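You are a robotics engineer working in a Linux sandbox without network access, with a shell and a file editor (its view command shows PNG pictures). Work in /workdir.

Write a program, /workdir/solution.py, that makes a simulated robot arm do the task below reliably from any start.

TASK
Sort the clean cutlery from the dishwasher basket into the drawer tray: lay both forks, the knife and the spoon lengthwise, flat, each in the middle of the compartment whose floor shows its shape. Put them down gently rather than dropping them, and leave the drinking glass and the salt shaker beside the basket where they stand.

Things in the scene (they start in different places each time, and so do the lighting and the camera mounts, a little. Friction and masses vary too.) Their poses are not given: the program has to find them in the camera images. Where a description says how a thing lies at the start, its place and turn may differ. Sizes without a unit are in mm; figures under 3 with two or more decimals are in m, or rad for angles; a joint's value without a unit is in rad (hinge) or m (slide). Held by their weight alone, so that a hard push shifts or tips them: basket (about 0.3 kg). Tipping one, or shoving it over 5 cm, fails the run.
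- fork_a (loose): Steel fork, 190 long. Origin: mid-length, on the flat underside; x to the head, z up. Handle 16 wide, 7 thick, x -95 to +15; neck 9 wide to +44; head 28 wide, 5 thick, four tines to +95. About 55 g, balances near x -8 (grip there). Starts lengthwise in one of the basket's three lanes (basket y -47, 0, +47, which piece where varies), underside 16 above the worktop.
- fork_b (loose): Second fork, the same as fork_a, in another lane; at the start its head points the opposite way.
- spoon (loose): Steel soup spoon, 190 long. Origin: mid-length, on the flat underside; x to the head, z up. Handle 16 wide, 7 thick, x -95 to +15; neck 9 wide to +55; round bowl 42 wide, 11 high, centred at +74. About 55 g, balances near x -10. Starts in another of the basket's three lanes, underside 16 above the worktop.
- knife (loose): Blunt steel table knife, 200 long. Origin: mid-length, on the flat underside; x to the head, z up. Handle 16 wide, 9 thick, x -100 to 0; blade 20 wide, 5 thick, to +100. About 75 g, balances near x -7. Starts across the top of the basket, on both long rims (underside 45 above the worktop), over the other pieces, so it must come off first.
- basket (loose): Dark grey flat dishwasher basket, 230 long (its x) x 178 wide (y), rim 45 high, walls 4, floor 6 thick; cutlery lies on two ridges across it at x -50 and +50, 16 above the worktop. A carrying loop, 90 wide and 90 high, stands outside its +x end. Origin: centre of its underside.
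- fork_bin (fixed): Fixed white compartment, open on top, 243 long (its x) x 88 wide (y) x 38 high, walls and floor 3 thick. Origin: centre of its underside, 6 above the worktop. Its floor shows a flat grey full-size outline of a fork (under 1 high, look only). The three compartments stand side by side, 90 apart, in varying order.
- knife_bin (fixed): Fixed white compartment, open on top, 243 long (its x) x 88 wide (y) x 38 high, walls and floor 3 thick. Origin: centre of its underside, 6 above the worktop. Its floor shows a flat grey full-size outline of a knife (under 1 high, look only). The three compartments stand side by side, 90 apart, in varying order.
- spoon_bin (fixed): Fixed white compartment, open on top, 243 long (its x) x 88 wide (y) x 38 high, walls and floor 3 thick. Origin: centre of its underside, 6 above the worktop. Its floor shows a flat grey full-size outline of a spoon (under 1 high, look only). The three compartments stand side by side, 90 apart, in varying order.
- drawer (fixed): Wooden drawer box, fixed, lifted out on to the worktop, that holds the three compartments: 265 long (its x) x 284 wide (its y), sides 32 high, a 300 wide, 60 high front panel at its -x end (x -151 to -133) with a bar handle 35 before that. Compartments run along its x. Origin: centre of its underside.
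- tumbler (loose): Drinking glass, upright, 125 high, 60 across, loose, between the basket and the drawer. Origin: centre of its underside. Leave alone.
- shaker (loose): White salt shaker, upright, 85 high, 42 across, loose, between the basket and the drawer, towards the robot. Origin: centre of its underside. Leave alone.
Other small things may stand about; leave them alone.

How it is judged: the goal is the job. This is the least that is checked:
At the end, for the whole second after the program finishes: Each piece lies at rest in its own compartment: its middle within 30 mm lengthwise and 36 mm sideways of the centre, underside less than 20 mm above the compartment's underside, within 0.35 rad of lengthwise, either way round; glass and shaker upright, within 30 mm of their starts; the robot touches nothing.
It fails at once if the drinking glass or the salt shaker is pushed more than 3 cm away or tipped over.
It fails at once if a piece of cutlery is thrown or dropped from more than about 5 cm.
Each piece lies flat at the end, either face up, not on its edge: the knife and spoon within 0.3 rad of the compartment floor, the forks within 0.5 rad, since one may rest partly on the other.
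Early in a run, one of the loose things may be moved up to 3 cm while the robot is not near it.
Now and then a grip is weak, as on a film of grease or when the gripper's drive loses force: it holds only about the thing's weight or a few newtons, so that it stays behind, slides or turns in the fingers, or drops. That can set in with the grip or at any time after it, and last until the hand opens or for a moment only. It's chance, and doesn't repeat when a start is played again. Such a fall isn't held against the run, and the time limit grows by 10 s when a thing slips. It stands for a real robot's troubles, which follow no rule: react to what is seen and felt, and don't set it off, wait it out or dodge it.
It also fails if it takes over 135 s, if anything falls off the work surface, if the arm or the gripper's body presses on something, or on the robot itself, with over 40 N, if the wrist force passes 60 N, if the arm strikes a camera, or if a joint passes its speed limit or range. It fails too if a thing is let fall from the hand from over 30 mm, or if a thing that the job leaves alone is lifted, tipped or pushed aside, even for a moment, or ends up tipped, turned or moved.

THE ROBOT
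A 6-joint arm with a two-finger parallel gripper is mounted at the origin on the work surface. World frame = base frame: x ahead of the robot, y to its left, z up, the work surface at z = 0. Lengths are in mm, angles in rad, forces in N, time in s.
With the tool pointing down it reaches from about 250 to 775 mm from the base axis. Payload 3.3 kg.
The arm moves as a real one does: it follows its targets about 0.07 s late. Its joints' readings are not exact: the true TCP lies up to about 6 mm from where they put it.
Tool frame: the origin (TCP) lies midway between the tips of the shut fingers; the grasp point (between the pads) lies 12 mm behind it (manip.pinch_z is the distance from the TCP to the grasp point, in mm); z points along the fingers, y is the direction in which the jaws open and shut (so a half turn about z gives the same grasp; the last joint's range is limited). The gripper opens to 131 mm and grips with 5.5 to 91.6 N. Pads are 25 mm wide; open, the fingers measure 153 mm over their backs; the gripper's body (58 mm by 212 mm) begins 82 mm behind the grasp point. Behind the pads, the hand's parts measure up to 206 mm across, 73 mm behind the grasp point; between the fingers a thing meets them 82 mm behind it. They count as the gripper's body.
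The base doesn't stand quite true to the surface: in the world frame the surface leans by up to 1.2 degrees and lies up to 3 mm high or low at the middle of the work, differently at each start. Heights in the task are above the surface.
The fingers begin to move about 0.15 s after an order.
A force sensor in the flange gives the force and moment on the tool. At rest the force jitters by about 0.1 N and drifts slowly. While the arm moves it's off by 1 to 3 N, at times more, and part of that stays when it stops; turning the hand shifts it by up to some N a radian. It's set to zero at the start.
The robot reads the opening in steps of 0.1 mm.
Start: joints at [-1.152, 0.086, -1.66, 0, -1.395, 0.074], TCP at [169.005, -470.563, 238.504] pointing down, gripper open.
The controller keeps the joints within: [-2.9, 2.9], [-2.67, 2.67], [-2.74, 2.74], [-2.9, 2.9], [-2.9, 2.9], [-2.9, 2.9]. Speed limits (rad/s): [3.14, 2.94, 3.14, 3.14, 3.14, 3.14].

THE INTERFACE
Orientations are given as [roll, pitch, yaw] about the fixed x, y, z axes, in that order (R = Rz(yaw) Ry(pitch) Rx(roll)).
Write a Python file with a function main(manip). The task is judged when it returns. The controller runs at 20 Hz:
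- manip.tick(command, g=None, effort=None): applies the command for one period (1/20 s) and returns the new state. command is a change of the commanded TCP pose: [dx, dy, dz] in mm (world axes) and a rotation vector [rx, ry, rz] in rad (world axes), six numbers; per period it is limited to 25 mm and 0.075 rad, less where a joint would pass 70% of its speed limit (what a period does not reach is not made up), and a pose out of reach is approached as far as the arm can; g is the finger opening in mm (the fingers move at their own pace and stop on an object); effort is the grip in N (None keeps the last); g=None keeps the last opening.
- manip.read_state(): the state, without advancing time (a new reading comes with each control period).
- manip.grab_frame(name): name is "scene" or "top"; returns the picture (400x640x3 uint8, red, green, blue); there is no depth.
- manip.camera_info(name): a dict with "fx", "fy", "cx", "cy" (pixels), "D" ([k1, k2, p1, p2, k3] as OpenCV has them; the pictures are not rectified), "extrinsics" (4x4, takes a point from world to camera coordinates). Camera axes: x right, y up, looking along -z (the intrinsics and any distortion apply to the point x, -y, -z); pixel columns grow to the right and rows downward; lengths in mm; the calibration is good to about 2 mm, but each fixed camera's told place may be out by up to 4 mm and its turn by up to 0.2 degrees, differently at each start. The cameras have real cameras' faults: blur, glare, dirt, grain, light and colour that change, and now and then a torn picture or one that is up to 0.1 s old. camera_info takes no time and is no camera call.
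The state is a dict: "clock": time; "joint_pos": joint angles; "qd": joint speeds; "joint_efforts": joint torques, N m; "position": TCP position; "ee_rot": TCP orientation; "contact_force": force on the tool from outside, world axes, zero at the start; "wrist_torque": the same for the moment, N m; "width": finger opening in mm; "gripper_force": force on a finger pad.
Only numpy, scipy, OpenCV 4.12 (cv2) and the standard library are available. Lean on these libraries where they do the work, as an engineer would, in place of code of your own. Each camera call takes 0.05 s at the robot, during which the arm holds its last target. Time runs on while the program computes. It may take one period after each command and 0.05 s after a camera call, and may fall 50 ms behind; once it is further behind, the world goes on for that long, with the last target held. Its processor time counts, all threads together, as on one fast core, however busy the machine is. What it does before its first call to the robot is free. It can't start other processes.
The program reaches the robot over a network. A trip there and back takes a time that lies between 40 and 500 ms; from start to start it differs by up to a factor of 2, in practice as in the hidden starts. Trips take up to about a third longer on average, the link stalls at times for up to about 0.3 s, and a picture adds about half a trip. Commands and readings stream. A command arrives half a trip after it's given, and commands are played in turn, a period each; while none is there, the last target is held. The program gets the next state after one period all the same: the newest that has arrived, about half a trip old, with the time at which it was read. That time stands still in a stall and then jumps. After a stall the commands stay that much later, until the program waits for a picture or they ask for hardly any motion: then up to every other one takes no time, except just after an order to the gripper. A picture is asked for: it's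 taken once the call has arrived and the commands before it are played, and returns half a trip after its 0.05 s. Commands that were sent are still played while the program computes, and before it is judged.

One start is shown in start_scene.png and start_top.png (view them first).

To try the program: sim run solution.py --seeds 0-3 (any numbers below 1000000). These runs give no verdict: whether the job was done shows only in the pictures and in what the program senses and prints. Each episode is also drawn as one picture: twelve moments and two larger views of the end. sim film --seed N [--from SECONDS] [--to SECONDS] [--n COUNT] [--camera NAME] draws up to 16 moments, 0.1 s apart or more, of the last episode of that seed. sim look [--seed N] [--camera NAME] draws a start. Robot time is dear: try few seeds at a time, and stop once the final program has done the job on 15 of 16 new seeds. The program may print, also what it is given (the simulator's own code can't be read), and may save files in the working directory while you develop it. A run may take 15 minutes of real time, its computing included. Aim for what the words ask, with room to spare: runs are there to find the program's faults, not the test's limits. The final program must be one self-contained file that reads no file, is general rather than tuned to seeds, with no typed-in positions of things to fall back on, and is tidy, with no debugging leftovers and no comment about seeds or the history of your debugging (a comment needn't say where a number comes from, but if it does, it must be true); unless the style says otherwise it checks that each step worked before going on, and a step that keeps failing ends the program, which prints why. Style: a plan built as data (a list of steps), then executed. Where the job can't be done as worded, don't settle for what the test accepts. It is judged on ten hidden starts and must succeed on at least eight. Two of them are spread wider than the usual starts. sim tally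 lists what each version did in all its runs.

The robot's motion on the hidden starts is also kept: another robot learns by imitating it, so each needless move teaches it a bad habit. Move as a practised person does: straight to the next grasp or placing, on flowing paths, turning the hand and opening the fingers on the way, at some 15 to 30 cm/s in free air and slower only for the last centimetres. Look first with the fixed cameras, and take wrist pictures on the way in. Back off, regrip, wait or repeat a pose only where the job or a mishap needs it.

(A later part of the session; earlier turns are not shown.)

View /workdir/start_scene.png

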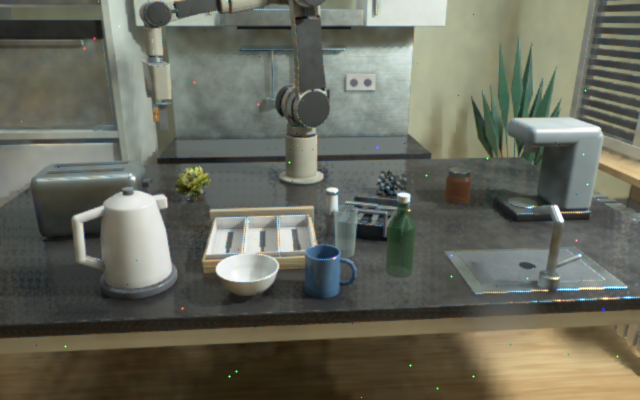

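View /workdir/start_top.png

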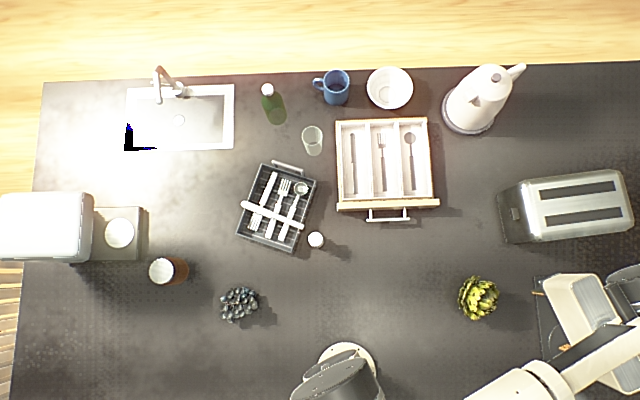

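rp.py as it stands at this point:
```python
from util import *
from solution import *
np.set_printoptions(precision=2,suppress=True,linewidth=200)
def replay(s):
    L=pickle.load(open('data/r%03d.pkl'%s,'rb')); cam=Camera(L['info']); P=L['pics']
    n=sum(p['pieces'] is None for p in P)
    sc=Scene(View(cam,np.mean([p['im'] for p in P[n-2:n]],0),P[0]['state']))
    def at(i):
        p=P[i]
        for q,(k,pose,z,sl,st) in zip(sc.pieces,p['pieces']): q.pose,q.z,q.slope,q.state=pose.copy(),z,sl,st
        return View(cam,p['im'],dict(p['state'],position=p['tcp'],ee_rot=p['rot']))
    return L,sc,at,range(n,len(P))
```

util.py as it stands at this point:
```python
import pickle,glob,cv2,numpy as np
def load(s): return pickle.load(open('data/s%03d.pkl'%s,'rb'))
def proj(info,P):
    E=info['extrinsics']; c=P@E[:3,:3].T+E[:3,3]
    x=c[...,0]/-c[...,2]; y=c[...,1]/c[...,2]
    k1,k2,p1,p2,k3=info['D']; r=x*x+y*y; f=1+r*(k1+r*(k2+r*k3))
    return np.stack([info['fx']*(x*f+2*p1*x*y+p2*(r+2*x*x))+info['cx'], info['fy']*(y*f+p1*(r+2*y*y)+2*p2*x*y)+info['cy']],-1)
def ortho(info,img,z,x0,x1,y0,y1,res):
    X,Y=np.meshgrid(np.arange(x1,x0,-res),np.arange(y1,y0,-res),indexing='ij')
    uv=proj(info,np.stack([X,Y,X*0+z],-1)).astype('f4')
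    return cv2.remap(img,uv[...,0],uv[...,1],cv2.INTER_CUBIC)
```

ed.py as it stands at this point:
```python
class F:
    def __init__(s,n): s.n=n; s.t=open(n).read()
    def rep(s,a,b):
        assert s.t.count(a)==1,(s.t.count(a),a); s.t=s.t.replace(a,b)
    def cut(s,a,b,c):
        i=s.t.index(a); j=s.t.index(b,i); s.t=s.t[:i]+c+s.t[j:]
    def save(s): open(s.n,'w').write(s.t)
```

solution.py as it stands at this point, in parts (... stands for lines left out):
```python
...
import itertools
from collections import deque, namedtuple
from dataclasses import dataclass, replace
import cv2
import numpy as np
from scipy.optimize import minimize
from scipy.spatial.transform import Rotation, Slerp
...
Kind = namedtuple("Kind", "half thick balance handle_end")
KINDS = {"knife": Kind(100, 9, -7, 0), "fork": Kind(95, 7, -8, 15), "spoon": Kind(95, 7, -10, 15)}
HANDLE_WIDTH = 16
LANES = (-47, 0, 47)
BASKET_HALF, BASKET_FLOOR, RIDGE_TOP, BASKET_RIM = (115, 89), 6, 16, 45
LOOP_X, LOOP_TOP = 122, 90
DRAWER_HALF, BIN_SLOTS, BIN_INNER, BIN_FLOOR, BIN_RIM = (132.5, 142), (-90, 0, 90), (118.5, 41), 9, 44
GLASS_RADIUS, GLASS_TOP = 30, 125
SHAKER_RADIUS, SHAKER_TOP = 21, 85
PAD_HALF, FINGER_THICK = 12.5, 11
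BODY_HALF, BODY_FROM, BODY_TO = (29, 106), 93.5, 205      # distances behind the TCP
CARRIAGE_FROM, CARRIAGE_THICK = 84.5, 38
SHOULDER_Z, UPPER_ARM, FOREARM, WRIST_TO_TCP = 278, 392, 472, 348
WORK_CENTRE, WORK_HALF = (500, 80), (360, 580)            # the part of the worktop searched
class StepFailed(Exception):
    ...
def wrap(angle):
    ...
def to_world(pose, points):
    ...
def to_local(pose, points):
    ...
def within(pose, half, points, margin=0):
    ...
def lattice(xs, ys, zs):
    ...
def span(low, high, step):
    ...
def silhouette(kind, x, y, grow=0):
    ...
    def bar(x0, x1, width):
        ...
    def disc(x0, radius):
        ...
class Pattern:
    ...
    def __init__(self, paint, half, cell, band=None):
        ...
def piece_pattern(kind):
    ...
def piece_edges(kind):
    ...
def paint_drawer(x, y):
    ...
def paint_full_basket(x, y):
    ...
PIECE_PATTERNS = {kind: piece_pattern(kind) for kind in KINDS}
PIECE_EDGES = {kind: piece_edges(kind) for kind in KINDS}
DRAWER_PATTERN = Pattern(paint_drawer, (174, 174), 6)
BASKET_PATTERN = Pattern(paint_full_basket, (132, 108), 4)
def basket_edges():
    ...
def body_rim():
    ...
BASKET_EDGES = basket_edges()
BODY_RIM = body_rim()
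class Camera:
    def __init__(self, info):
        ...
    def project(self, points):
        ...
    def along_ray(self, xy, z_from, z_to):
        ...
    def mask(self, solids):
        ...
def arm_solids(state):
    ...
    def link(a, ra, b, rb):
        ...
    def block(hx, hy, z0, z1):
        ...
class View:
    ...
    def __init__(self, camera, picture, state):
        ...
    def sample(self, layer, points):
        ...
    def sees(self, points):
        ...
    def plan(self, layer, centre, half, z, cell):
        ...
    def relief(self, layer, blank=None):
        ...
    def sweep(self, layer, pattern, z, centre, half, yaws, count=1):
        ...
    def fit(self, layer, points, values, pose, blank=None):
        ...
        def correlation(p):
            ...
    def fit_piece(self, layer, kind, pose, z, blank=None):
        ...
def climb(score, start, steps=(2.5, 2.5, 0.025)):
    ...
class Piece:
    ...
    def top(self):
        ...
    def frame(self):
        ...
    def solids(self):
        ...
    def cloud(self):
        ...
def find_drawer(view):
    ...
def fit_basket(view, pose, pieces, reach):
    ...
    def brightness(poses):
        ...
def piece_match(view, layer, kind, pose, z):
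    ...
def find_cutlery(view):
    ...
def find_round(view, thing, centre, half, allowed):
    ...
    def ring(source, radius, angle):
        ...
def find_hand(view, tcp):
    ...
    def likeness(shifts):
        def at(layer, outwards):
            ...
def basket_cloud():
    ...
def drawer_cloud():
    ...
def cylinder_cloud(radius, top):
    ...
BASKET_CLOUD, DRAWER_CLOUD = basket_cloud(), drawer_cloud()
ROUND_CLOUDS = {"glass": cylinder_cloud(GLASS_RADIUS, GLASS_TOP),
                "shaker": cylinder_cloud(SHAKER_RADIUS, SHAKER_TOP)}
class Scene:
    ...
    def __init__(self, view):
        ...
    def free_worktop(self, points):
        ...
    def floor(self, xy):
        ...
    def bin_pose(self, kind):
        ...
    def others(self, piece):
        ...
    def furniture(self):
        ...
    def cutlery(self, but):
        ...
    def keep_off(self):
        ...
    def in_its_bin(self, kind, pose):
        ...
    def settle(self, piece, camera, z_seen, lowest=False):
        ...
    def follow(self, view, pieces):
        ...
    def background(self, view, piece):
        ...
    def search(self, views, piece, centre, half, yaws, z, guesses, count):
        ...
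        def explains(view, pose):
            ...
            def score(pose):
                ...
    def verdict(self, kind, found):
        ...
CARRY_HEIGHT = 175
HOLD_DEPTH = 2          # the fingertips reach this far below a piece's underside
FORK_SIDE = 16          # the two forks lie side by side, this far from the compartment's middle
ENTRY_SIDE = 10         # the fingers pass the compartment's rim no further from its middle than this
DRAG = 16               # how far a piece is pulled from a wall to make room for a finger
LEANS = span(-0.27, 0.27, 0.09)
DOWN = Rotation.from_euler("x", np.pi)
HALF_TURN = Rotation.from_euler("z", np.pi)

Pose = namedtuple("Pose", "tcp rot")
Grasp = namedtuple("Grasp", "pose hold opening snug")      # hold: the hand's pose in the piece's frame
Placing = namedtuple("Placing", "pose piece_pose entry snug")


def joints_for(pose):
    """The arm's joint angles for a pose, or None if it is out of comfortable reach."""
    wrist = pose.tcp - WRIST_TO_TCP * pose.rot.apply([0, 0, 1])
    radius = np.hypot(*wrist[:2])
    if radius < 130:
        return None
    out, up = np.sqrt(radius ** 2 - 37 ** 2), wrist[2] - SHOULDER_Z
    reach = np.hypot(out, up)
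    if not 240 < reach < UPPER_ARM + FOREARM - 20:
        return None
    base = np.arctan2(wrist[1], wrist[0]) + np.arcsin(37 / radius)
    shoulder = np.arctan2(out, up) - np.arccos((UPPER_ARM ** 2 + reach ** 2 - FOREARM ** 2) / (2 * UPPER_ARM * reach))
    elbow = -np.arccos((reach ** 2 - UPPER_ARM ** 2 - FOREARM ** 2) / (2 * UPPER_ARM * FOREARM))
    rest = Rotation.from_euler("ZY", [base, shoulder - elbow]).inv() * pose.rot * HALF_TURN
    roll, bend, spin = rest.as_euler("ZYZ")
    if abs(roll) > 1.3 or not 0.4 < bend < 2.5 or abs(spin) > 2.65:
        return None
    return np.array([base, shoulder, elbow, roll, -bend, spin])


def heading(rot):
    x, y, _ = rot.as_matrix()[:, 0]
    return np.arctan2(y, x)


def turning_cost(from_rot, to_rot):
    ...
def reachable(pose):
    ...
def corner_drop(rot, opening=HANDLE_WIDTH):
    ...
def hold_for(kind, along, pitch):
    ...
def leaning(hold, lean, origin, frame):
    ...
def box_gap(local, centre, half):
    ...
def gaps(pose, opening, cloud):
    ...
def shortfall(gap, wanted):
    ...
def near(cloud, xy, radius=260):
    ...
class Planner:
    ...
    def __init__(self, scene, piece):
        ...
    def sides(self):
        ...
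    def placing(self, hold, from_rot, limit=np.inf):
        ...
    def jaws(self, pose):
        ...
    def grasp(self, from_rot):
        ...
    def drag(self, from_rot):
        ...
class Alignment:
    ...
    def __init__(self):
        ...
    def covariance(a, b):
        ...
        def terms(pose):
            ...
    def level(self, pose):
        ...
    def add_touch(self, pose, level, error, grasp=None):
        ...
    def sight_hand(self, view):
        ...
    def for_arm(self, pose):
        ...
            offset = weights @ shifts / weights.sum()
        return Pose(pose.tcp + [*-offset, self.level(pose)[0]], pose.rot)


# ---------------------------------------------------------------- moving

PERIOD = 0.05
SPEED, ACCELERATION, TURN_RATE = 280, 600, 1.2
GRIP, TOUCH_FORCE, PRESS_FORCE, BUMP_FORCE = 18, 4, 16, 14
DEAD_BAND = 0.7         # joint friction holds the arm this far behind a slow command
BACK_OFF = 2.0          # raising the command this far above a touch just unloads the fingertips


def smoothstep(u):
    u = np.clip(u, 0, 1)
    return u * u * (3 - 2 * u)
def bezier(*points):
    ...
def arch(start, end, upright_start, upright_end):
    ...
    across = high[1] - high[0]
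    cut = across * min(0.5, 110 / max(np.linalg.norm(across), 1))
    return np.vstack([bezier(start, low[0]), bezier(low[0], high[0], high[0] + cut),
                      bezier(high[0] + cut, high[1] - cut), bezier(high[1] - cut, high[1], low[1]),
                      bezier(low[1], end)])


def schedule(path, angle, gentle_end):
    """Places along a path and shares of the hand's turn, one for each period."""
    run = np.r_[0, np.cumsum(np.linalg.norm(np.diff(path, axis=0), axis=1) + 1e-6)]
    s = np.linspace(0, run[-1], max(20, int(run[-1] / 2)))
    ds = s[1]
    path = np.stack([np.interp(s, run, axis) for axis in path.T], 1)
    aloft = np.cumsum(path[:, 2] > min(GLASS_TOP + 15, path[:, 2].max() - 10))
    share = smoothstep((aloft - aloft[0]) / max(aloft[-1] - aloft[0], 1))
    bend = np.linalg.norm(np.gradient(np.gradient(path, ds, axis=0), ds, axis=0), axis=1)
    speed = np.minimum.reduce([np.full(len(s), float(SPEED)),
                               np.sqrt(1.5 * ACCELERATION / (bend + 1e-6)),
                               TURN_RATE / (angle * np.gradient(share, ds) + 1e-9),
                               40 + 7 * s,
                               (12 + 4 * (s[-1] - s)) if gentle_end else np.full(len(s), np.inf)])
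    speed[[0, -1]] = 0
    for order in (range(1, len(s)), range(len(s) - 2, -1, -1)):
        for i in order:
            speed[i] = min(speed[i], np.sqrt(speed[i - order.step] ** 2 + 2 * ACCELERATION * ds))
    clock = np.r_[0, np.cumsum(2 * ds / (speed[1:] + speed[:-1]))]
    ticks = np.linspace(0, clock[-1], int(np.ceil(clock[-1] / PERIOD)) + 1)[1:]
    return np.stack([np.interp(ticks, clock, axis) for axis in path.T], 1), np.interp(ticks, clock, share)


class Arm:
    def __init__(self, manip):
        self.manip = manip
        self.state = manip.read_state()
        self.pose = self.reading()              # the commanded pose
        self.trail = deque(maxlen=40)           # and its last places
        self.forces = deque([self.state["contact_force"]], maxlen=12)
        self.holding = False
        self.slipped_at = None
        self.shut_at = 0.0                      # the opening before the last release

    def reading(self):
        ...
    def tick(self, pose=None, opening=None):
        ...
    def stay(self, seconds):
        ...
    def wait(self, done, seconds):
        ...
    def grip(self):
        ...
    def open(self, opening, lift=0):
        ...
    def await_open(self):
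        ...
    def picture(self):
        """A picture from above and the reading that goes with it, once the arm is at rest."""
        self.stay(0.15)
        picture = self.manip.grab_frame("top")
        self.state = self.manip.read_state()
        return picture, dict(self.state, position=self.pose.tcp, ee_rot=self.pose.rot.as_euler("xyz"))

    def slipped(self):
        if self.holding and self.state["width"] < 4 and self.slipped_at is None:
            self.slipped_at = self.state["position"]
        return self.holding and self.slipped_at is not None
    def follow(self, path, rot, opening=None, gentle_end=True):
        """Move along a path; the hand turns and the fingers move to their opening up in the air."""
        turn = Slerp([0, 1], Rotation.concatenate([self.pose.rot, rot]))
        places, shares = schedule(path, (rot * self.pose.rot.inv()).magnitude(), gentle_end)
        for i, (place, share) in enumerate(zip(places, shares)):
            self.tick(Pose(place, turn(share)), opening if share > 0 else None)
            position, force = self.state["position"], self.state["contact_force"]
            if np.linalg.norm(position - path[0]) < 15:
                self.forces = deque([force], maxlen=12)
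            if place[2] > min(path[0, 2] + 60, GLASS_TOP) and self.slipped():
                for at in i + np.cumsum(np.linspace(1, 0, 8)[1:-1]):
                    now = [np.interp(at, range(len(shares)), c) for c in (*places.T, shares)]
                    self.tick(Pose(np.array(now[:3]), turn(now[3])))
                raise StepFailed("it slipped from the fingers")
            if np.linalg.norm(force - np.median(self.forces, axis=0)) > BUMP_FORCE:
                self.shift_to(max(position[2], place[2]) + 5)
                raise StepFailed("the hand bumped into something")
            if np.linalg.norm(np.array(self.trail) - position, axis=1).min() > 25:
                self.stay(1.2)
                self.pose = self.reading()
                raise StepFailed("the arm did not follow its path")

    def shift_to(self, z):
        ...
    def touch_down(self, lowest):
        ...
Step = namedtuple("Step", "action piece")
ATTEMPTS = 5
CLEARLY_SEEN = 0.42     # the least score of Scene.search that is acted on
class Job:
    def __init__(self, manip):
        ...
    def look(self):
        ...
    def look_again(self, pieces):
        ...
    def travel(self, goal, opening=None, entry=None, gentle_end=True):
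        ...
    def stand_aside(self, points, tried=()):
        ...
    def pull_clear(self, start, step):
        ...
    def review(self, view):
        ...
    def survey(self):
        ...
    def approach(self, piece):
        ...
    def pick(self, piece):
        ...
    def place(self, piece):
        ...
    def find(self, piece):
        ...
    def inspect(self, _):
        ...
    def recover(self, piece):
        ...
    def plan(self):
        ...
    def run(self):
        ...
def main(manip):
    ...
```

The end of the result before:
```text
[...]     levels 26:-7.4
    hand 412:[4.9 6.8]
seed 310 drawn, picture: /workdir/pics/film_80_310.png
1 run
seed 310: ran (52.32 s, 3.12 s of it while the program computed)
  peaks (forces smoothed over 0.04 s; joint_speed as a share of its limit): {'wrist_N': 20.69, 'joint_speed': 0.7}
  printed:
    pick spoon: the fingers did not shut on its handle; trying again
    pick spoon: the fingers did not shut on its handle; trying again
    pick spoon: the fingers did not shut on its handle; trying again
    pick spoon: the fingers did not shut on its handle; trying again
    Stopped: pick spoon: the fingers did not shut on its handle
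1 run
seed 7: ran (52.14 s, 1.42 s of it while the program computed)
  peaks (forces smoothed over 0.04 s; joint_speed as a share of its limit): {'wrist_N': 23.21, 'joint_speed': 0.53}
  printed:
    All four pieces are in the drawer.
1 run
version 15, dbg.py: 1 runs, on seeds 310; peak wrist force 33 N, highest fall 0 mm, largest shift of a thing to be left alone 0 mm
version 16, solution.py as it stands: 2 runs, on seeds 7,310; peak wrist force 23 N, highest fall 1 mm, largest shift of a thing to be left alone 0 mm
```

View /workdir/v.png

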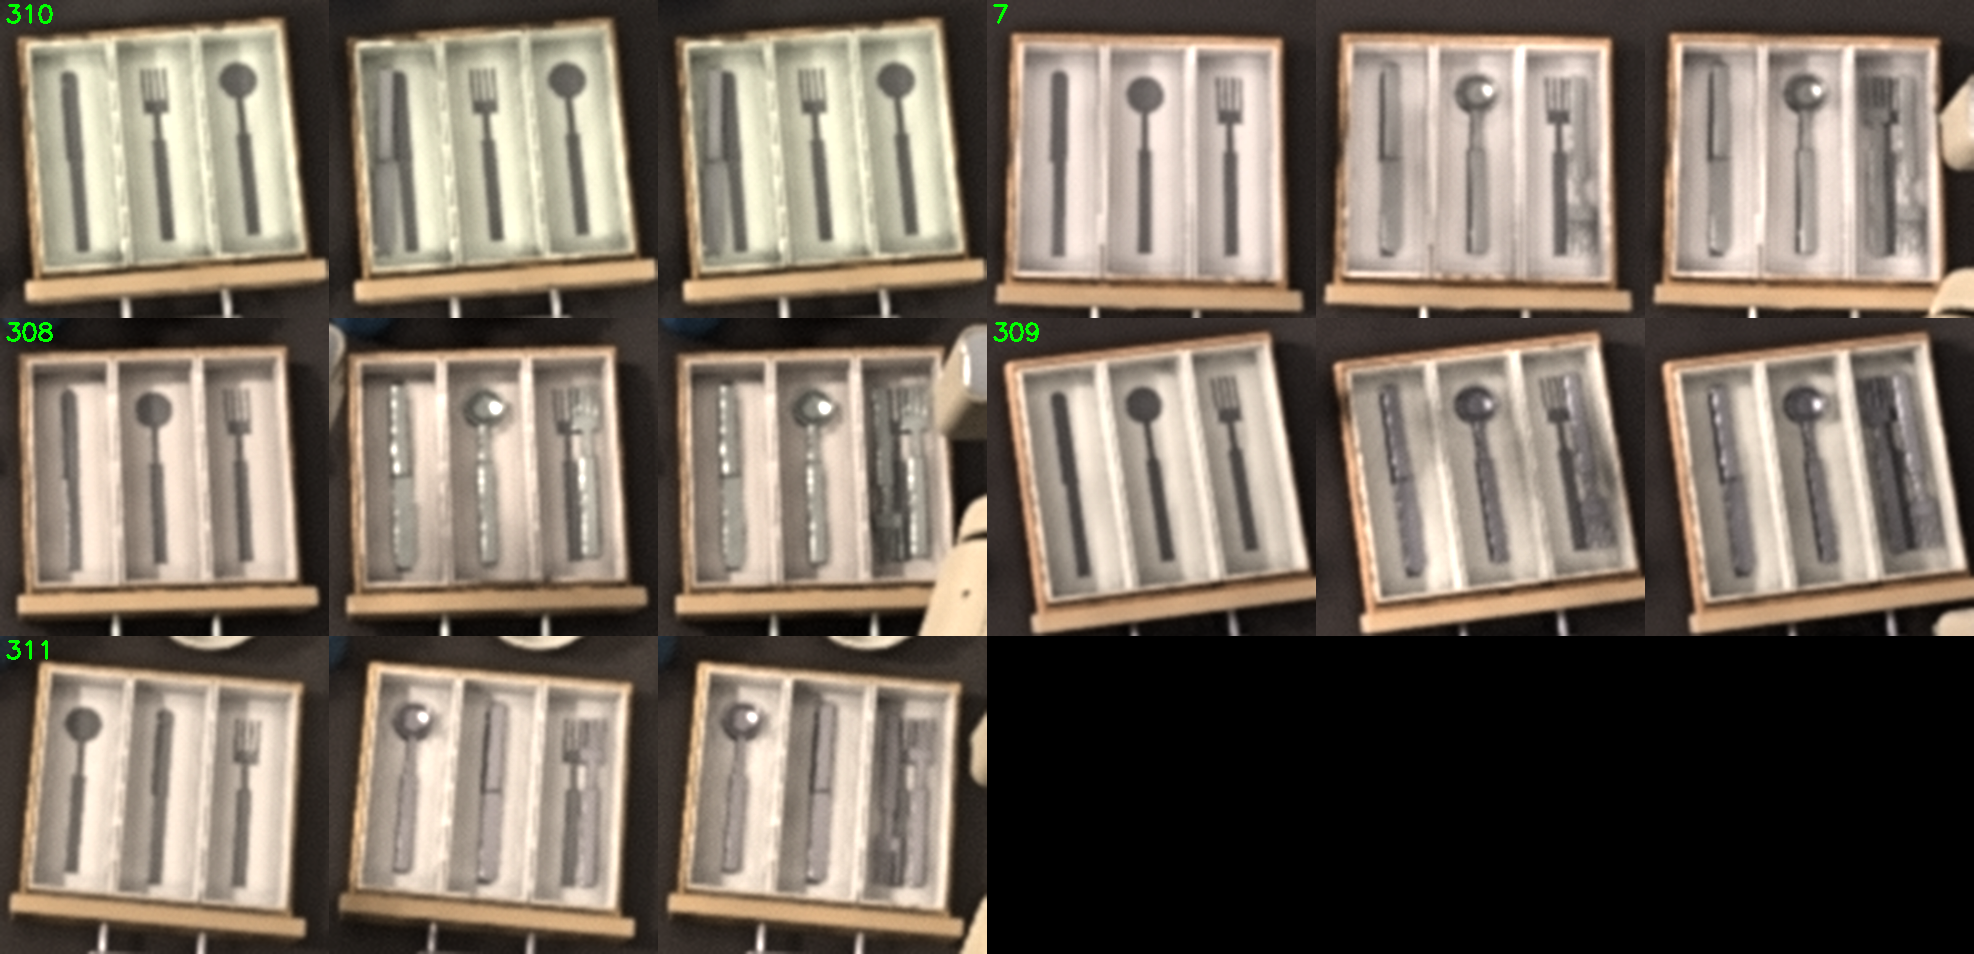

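```bash
cd /workdir && cat > t20.py <<'E'
from rp import *
import sys
L,sc,at,I=replay(int(sys.argv[1])); ims=[]
for i in list(I)[:12]:
    v=at(i); tcp=v.state['position']; print(i,tcp,L['pics'][i]['state']['position'],find_hand(v,tcp+[0,0,7]))
    tool=Rotation.from_euler('xyz',v.state['ee_rot']).as_matrix()
    rim=BODY_RIM[0]@tool.T+tcp+[0,0,7]-BODY_TO*tool[:,2]
    uv=v.camera.project(rim); c=uv.mean(0).astype(int)
    im=cv2.resize(cv2.getRectSubPix(L['pics'][i]['im'],(120,120),(c[0]-.5,c[1]-.5)),None,fx=4,fy=4,interpolation=cv2.INTER_CUBIC)
    seen=v.sample(v.behind_arm,rim)==0
    for p,s in zip(uv,seen): cv2.circle(im,tuple(((p-c+60.5)*4).astype(int).tolist()),1,(255,0,0) if s else (0,0,255),-1)
    ims.append(im)
while len(ims)%4: ims.append(ims[0]*0)
cv2.imwrite('v.png',np.vstack([np.hstack(ims[i:i+4]) for i in range(0,len(ims),4)])[...,::-1])
E
python3 t20.py 310
```

View /workdir/v.png

```text
2 [440.06 370.46 150.  ] [439.99 369.71 151.67] None
3 [440.06 370.46  48.01] [439.97 370.57  48.57] None
4 [290.   412.05 175.  ] [290.51 412.08 175.94] [4.07 1.55]
5 [455.46 375.74  40.86] [455.63 375.34  41.19] None
6 [589.51  19.47  13.46] [581.67  38.74  13.12] None
7 [480.89 357.76  15.75] [473.27 376.83  14.01] None
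8 [290.   240.81 175.  ] [283.13 261.46 177.15] None
9 [482.81 355.78  15.71] [475.1  375.37  13.98] None
10 [290.   240.81 175.  ] [283.5  260.95 177.09] None
11 [290.   240.81 175.  ] [283.6  261.07 177.22] None
12 [470.34 335.21  16.34] [463.99 353.6   14.24] None
```

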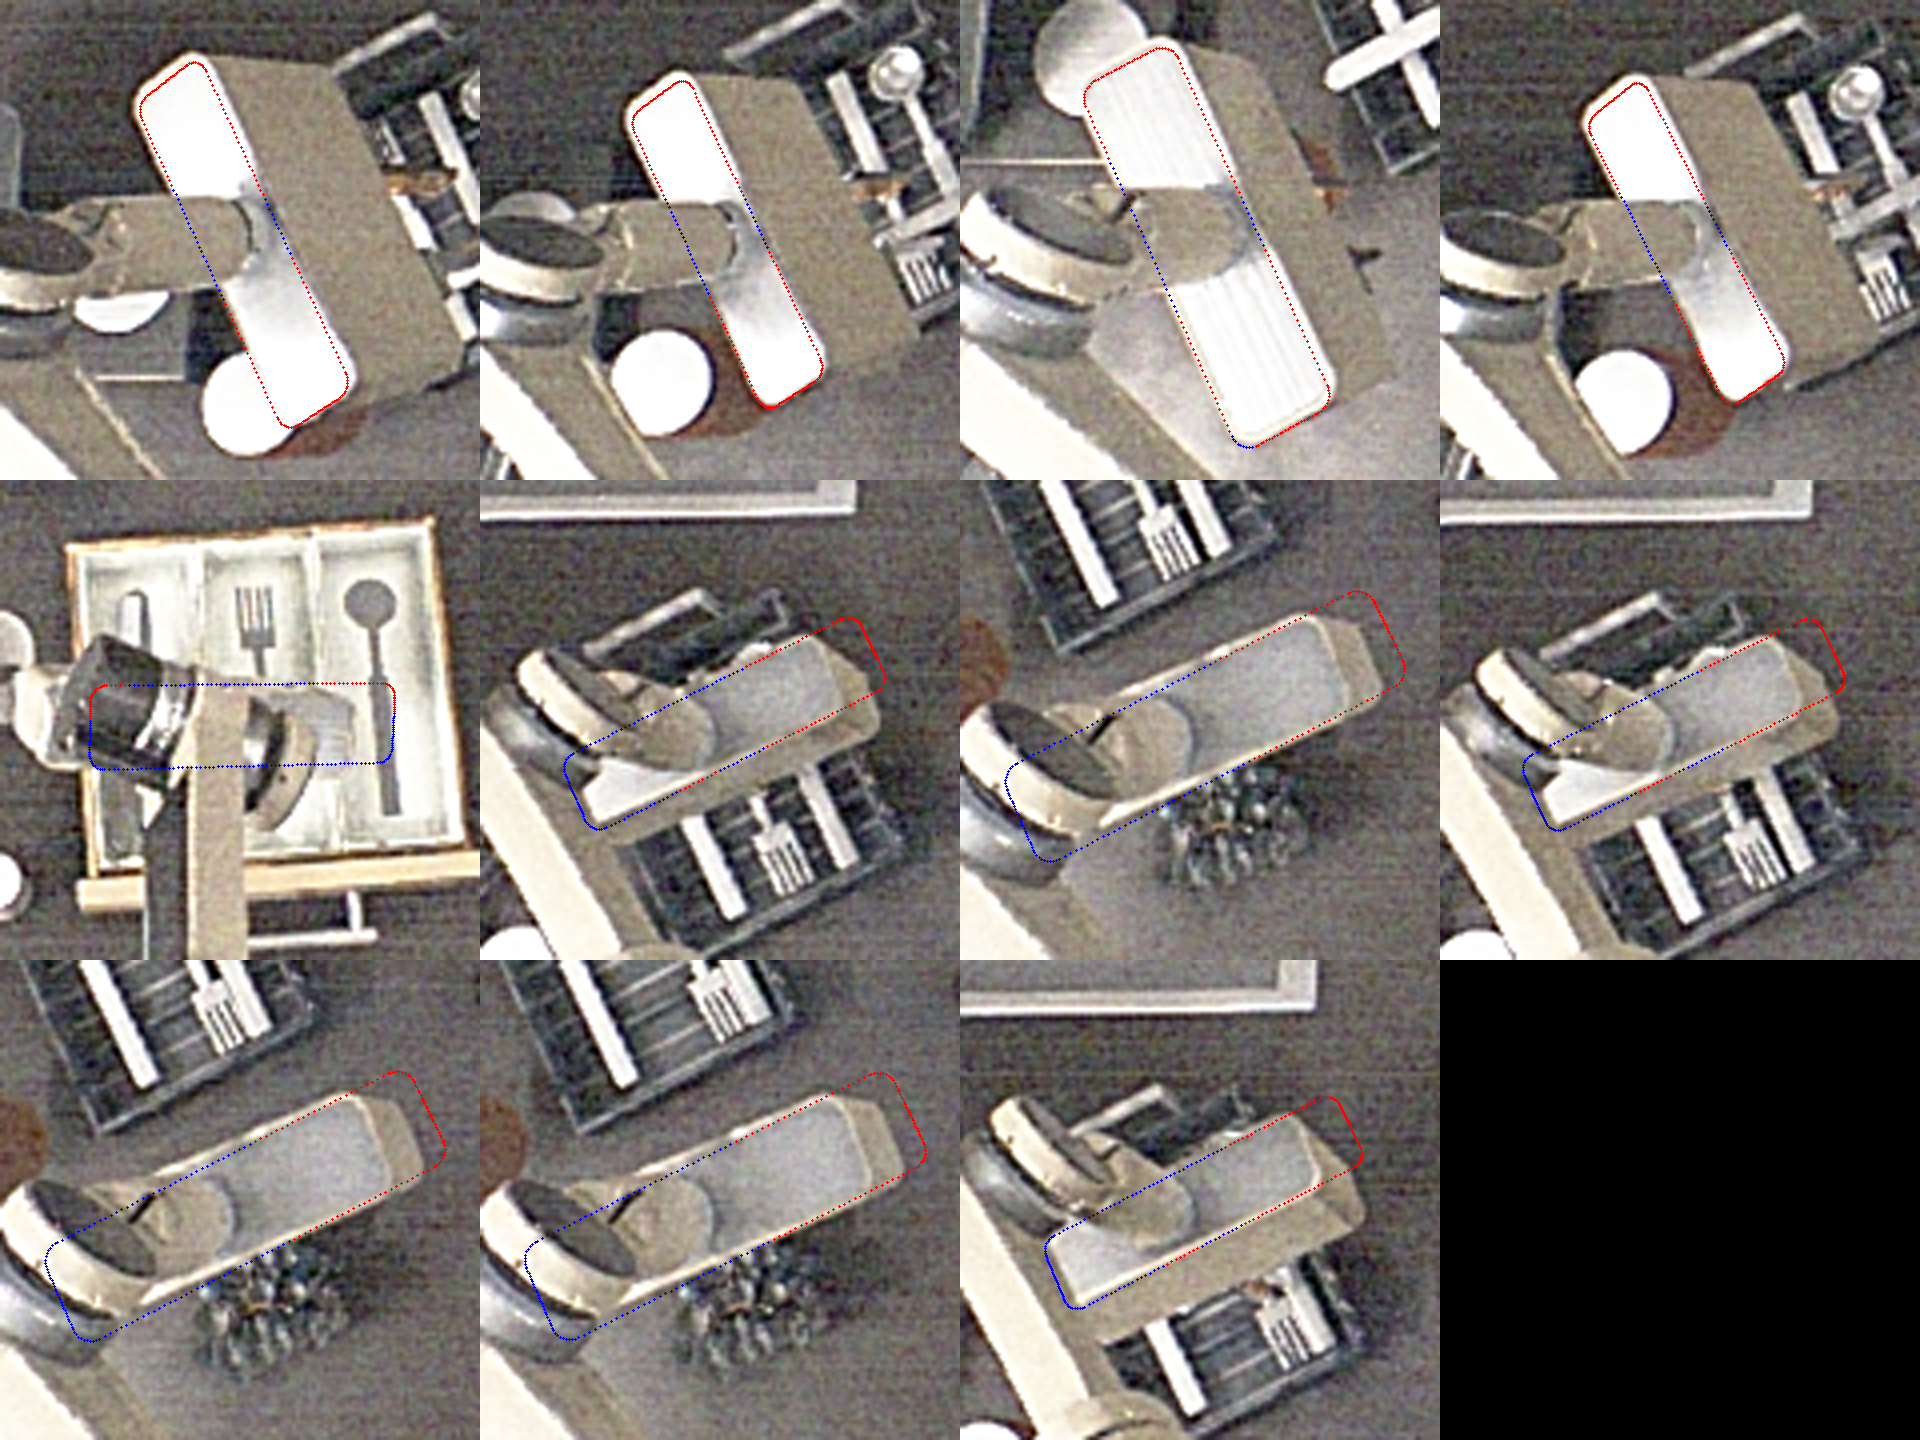

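```bash
cd /workdir && cat > t21.py <<'E'
from util import *
from scipy.spatial.transform import Rotation as R
np.set_printoptions(precision=2,suppress=True,linewidth=200)
for s in [*range(1,8),*range(13,21),208,310]:
    L=pickle.load(open('data/r%03d.pkl'%s,'rb')); g=L['log']
    cmd=np.array(L['pics'][0]['state']['position'])+np.cumsum([x['cmd'][:3] for x in g],0); pos=np.array([x['position'] for x in g])
    d=[np.linalg.norm(cmd[max(0,i-39):i+1]-pos[i],axis=1).min() for i in range(len(g))]
    e=[(np.linalg.norm((p['tcp']-p['state']['position'])[:2]),abs(p['tcp']-p['state']['position'])[2],(R.from_euler('xyz',p['rot'])*R.from_euler('xyz',p['state']['ee_rot']).inv()).magnitude()*100,np.abs(p['state']['qd']).max()) for p in L['pics'][2:]]
    print(s,'trail max %.1f'%max(d),'at pics',np.max(e,0),'qd',np.abs([x['qd'] for x in g]).max(0))
for x in g[380:440:3]: print(round(x['clock'],1),x['position'],x['joint_pos'],x['qd'])
E
python3 t21.py
```

```text
1 trail max 8.2 at pics [2.7  1.49 0.55 0.01] qd [0.88 0.55 0.53 0.02 0.54 1.67]
2 trail max 9.1 at pics [2.46 1.08 0.39 0.01] qd [0.84 1.28 1.51 0.31 1.42 1.7 ]
3 trail max 10.0 at pics [1.67 1.41 0.23 0.01] qd [0.79 1.33 1.6  0.38 1.47 1.65]
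4 trail max 8.5 at pics [0.81 1.33 0.16 0.01] qd [0.71 0.49 0.48 0.01 0.57 1.45]
5 trail max 8.3 at pics [2.35 1.67 0.26 0.01] qd [0.81 0.52 0.5  0.04 0.58 1.69]
6 trail max 9.3 at pics [1.93 1.15 0.31 0.01] qd [0.84 1.04 1.29 0.34 1.38 1.66]
7 trail max 9.7 at pics [1.12 1.47 0.32 0.01] qd [0.84 0.58 0.67 0.04 0.61 1.66]
13 trail max 9.5 at pics [1.01 2.06 0.32 0.01] qd [0.72 0.49 0.49 0.02 0.58 1.51]
14 trail max 10.3 at pics [2.21 2.03 0.46 0.01] qd [0.75 0.53 0.55 0.01 0.56 1.68]
15 trail max 9.8 at pics [0.73 1.99 0.15 0.02] qd [0.76 0.5  0.46 0.02 0.58 1.48]
16 trail max 9.4 at pics [1.65 2.08 0.64 0.01] qd [0.86 0.5  0.62 0.03 0.61 1.61]
17 trail max 8.9 at pics [0.93 1.39 0.22 0.01] qd [0.72 0.55 0.63 0.01 0.62 1.63]
18 trail max 9.8 at pics [1.69 2.   0.32 0.01] qd [0.81 0.51 0.49 0.01 0.59 1.59]
19 trail max 9.2 at pics [0.73 1.41 0.17 0.01] qd [0.89 0.56 0.54 0.01 0.63 1.68]
20 trail max 9.4 at pics [2.43 2.19 0.84 0.01] qd [0.95 0.55 0.55 0.04 0.59 1.67]
208 trail max 8.4 at pics [1.19 1.97 0.2  0.01] qd [0.9  0.58 0.58 0.09 0.6  1.38]
310 trail max 24.6 at pics [21.77  2.22  8.66  0.01] qd [1.18 0.92 0.99 1.02 0.91 2.2 ]
23.9 [581.84  39.07  30.21] [-0.02  0.27 -1.96  0.44 -0.6  -0.29] [-0.    0.01 -0.    0.01  0.01 -0.01]
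24.0 [581.81  39.06  29.68] [-0.02  0.27 -1.96  0.44 -0.59 -0.29] [-0.    0.01 -0.    0.01  0.01 -0.01]
24.2 [581.79  39.07  28.89] [-0.02  0.28 -1.96  0.44 -0.59 -0.29] [-0.    0.01 -0.    0.01  0.01 -0.  ]
24.4 [581.88  39.06  28.08] [-0.02  0.28 -1.96  0.44 -0.59 -0.29] [ 0.    0.01 -0.    0.01  0.01 -0.01]
24.6 [581.83  39.06  27.08] [-0.02  0.28 -1.96  0.44 -0.59 -0.3 ] [-0.    0.01 -0.    0.01  0.01 -0.01]
24.7 [581.79  39.06  26.26] [-0.02  0.28 -1.96  0.44 -0.59 -0.3 ] [-0.    0.01 -0.    0.01  0.01 -0.01]
24.8 [581.82  39.06  25.72] [-0.02  0.28 -1.96  0.44 -0.59 -0.3 ] [ 0.    0.01  0.    0.01  0.01 -0.01]
25.0 [581.82  39.06  24.84] [-0.02  0.28 -1.97  0.44 -0.59 -0.3 ] [-0.    0.01 -0.    0.01  0.01 -0.01]
25.2 [581.81  39.06  23.86] [-0.02  0.28 -1.97  0.44 -0.58 -0.3 ] [ 0.    0.01 -0.    0.01  0.01 -0.01]
25.3 [581.8   39.06  23.34] [-0.02  0.29 -1.97  0.44 -0.58 -0.3 ] [-0.    0.01 -0.    0.01  0.01 -0.01]
25.4 [581.84  39.07  22.56] [-0.02  0.29 -1.97  0.45 -0.58 -0.3 ] [-0.    0.01 -0.    0.01  0.01 -0.01]
25.6 [581.81  39.06  21.77] [-0.02  0.29 -1.97  0.45 -0.58 -0.3 ] [-0.    0.01 -0.    0.01  0.01 -0.01]
25.7 [581.8   39.06  21.08] [-0.02  0.29 -1.97  0.45 -0.58 -0.31] [-0.    0.01 -0.    0.    0.01 -0.01]
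25.8 [581.83  39.06  20.45] [-0.02  0.29 -1.97  0.45 -0.58 -0.31] [ 0.    0.01  0.    0.01  0.01 -0.01]
26.1 [581.81  39.06  19.22] [-0.02  0.29 -1.97  0.45 -0.58 -0.31] [ 0.    0.01 -0.    0.01  0.01 -0.01]
26.2 [581.8   39.07  18.67] [-0.02  0.29 -1.97  0.45 -0.57 -0.31] [ 0.    0.01  0.    0.01  0.01 -0.01]
26.3 [581.84  39.06  18.08] [-0.02  0.3  -1.97  0.45 -0.57 -0.31] [-0.    0.01 -0.    0.01  0.01 -0.01]
26.5 [581.82  39.07  17.12] [-0.02  0.3  -1.97  0.45 -0.57 -0.31] [-0.    0.01 -0.    0.01  0.01 -0.01]
26.6 [581.8   39.07  16.39] [-0.02  0.3  -1.97  0.45 -0.57 -0.31] [-0.    0.01  0.    0.01  0.01 -0.01]
26.8 [581.82  39.06  15.56] [-0.02  0.3  -1.97  0.46 -0.57 -0.32] [-0.    0.01 -0.    0.01  0.01 -0.01]
```

```bash
cd /workdir && cat > e37.py <<'E'
from ed import F
f=F('part2.py')
f.cut('def joints_for(pose):','def heading','''def solve_joints(pose):
    """The arm's joint angles for a pose, or for many at once; the elbow stops short of straight."""
    x, y, z = (pose.tcp - WRIST_TO_TCP * pose.rot.apply([0, 0, 1])).T
    radius = np.maximum(np.hypot(x, y), 40)
    out, up = np.sqrt(radius ** 2 - 37 ** 2), z - SHOULDER_Z
    reach = np.clip(np.hypot(out, up), 100, UPPER_ARM + FOREARM - 1)
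    base = np.arctan2(y, x) + np.arcsin(37 / radius)
    shoulder = np.arctan2(out, up) - np.arccos((UPPER_ARM ** 2 + reach ** 2 - FOREARM ** 2) / (2 * UPPER_ARM * reach))
    elbow = -np.arccos((reach ** 2 - UPPER_ARM ** 2 - FOREARM ** 2) / (2 * UPPER_ARM * FOREARM))
    rest = Rotation.from_euler("ZY", np.stack([base, shoulder - elbow], -1)).inv() * pose.rot * HALF_TURN
    roll, bend, spin = rest.as_euler("ZYZ").T
    return np.stack([base, shoulder, elbow, roll, -bend, spin], -1)


def joints_for(pose):
    """The arm's joint angles for a pose, or None if it is out of comfortable reach."""
    wrist = pose.tcp - WRIST_TO_TCP * pose.rot.apply([0, 0, 1])
    _, _, elbow, roll, bend, spin = joints = solve_joints(pose)
    comfortable = -2.6 < elbow < -0.43 and abs(roll) < 1.3 and -2.5 < bend < -0.4 and abs(spin) < 2.65
    return joints if comfortable and np.hypot(*wrist[:2]) > 130 else None


''')
f.rep("SPEED, ACCELERATION, TURN_RATE = 280, 600, 1.2\n","SPEED, ACCELERATION, TURN_RATE = 280, 600, 1.2\nJOINT_RATE = 1.65       # well below the joint speed at which the controller cuts commands short\n")
f.rep("def schedule(path, angle, gentle_end):","def schedule(path, turn, gentle_end):")
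f.rep('''    bend = np.linalg.norm(np.gradient(np.gradient''','''    angle = (turn(1) * turn(0).inv()).magnitude()
    joints = np.unwrap(solve_joints(Pose(path, turn(share))), axis=0)
    bend = np.linalg.norm(np.gradient(np.gradient''')
f.rep('''                               40 + 7 * s,''','''                               JOINT_RATE / (np.abs(np.gradient(joints, ds, axis=0)).max(1) + 1e-9),
                               40 + 7 * s,''')
f.rep("schedule(path, (rot * self.pose.rot.inv()).magnitude(), gentle_end)","schedule(path, turn, gentle_end)")
f.rep("deque(maxlen=40)","deque(maxlen=60)")
f.rep("axis=1).min() > 25:","axis=1).min() > 16:")
f.rep('''        self.state = self.manip.read_state()
        return picture''','''        self.state = self.manip.read_state()
        actual = self.reading()
        astray = (np.linalg.norm(actual.tcp - self.pose.tcp) > 5
                  or (actual.rot * self.pose.rot.inv()).magnitude() > 0.025)
        if astray and np.abs(self.state["qd"]).max() < 0.03:        # some command was cut short
            self.pose = actual
        return picture''')
f.save()
E
python3 - <<'E'
import numpy as np
for r in (240,844): print(-np.arccos((r*r-392**2-472**2)/(2*392*472)))
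E
cp solution.py old_sol.py; python3 e37.py; cat part1.py part2.py > solution.py; cat > t22.py <<'E'
from rp import *
import old_sol as O, time
rng=np.random.default_rng(0); bad=0
for _ in range(3000):
    p=Pose(rng.uniform([150,-500,0],[850,600,250]),Rotation.from_euler('ZYX',rng.uniform([-3,-.8,-.3],[3,.8,.3]))*DOWN)
    a,b=joints_for(p),O.joints_for(p)
    if (a is None)!=(b is None): bad+=1
    elif a is not None: assert np.allclose(a,b)
print('differ',bad)
worst=0
for s in [*range(13,21),208,310]:
    L,sc,at,I=replay(s); cur=Pose(np.array([169,-470.6,238.5]),Rotation.from_euler('xyz',L['pics'][0]['state']['ee_rot'])); T=[0,0]; q=[]
    for p in sc.pieces:
        P=Planner(sc,p); g=P.grasp(cur.rot); pl,_=P.placing(g.hold,g.pose.rot); p.state='placed'; p.pose=pl.piece_pose; p.z=9
        for goal in (g.pose,pl.pose):
            path=arch(cur.tcp,goal.tcp,70,70); turn=Slerp([0,1],Rotation.concatenate([cur.rot,goal.rot])); t=time.process_time()
            pls,sh=schedule(path,turn,True); worst=max(worst,time.process_time()-t); p2,s2=O.schedule(path,(goal.rot*cur.rot.inv()).magnitude(),True)
            T[0]+=len(pls)/20; T[1]+=len(p2)/20
            q.append([np.abs(np.diff(np.unwrap(solve_joints(Pose(a,turn(b))),axis=0),axis=0)).max()*20 for a,b in ((pls,sh),(p2,s2))]); cur=goal
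    print(s,np.array(T),np.max(q,0))
print(worst)
E
python3 t22.py; python3 t12.py | tail -1
```

```text
-2.609287744116741
-0.43305575855826295
differ 2
13 [26.7 26.7] [1.56 1.56]
14 [24.25 24.25] [1.64 1.68]
15 [25.8 25.8] [1.49 1.49]
16 [23.8 23.8] [1.63 1.7 ]
17 [28.2 28.2] [1.64 1.65]
18 [26.35 26.35] [1.62 1.62]
19 [25.7 25.7] [1.65 1.73]
20 [28.7 28.7] [1.64 1.73]
208 [30.7 30.7] [1.37 1.37]
310 [29.35 29.05] [1.65 3.03]
0.0057571499999991005
220 0 [ 7.78 11.09 12.81 15.35 16.59 18.17] 1.0269125250000002
```

```bash
cd /workdir && md5sum solution.py; sim run solution.py --seeds 310-310 | grep -v drawn; sim run solution.py --seeds 400-403 | grep -v drawn; sim tally | tail -1
```

```text
08d692fa4a9ef1b7cb8dde3baa1cb446  solution.py
seed 310: ran (66.92 s, 2.77 s of it while the program computed)
  peaks (forces smoothed over 0.04 s; joint_speed as a share of its limit): {'wrist_N': 31.27, 'joint_speed': 0.52}
  printed:
    place knife: it slipped from the fingers; trying again
    All four pieces are in the drawer.
1 run
seed 400: ran (50.79 s, 1.58 s of it while the program computed)
  peaks (forces smoothed over 0.04 s; joint_speed as a share of its limit): {'wrist_N': 17.6, 'joint_speed': 0.52}
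  printed:
    All four pieces are in the drawer.
seed 401: ran (58.61 s, 1.58 s of it while the program computed)
  peaks (forces smoothed over 0.04 s; joint_speed as a share of its limit): {'wrist_N': 19.62, 'joint_speed': 0.52}
  printed:
    All four pieces are in the drawer.
seed 402: ran (54.65 s, 1.37 s of it while the program computed)
  peaks (forces smoothed over 0.04 s; joint_speed as a share of its limit): {'wrist_N': 32.37, 'joint_speed': 0.52}
  printed:
    All four pieces are in the drawer.
seed 403: ran (58.57 s, 1.46 s of it while the program computed)
  peaks (forces smoothed over 0.04 s; joint_speed as a share of its limit): {'wrist_N': 21.48, 'joint_speed': 0.52}
  printed:
    All four pieces are in the drawer.
4 run
version 17, solution.py as it stands: 5 runs, on seeds 310,400-403; peak wrist force 32 N, highest fall 1 mm, largest shift of a thing to be left alone 1 mm
```

```bash
cd /workdir && sim run solution.py --seeds 404-407 | grep -v drawn; sim tally | tail -1; sim film --seed 310 --from 8 --to 13.5 --n 12 --camera scene
```

```text
seed 404: ran (57.58 s, 1.67 s of it while the program computed)
  peaks (forces smoothed over 0.04 s; joint_speed as a share of its limit): {'wrist_N': 21.9, 'joint_speed': 0.48}
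  printed:
    place fork: it slipped from the fingers; trying again
    All four pieces are in the drawer.
seed 405: ran (68.04 s, 2.22 s of it while the program computed)
  peaks (forces smoothed over 0.04 s; joint_speed as a share of its limit): {'wrist_N': 23.28, 'joint_speed': 0.52}
  printed:
    place fork: it slipped from the fingers; trying again
    All four pieces are in the drawer.
seed 406: stopped at 23.01 s: the arm or the gripper's body pressed on something with over 40 N (gripper body/arm wrist3 on jar_c2) (23.01 s, 0.55 s of it while the program computed)
  peaks (forces smoothed over 0.04 s; joint_speed as a share of its limit): {'wrist_N': 40.47, 'joint_speed': 0.42}
seed 407: ran (53.47 s, 1.64 s of it while the program computed)
  peaks (forces smoothed over 0.04 s; joint_speed as a share of its limit): {'wrist_N': 26.62, 'joint_speed': 0.52}
  printed:
    All four pieces are in the drawer.
4 run
version 17, solution.py as it stands: 9 runs, on seeds 310,400-407; peak wrist force 40 N, highest fall 2 mm, largest shift of a thing to be left alone 2 mm
picture: /workdir/pics/part_56_310.png
```

```bash
cd /workdir && ls pics/film_*406.png; cp pics/film_*_406.png v.png
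```

View /workdir/v.png

View /workdir/pics/part_56_310.png

```text
pics/film_91_406.png
```

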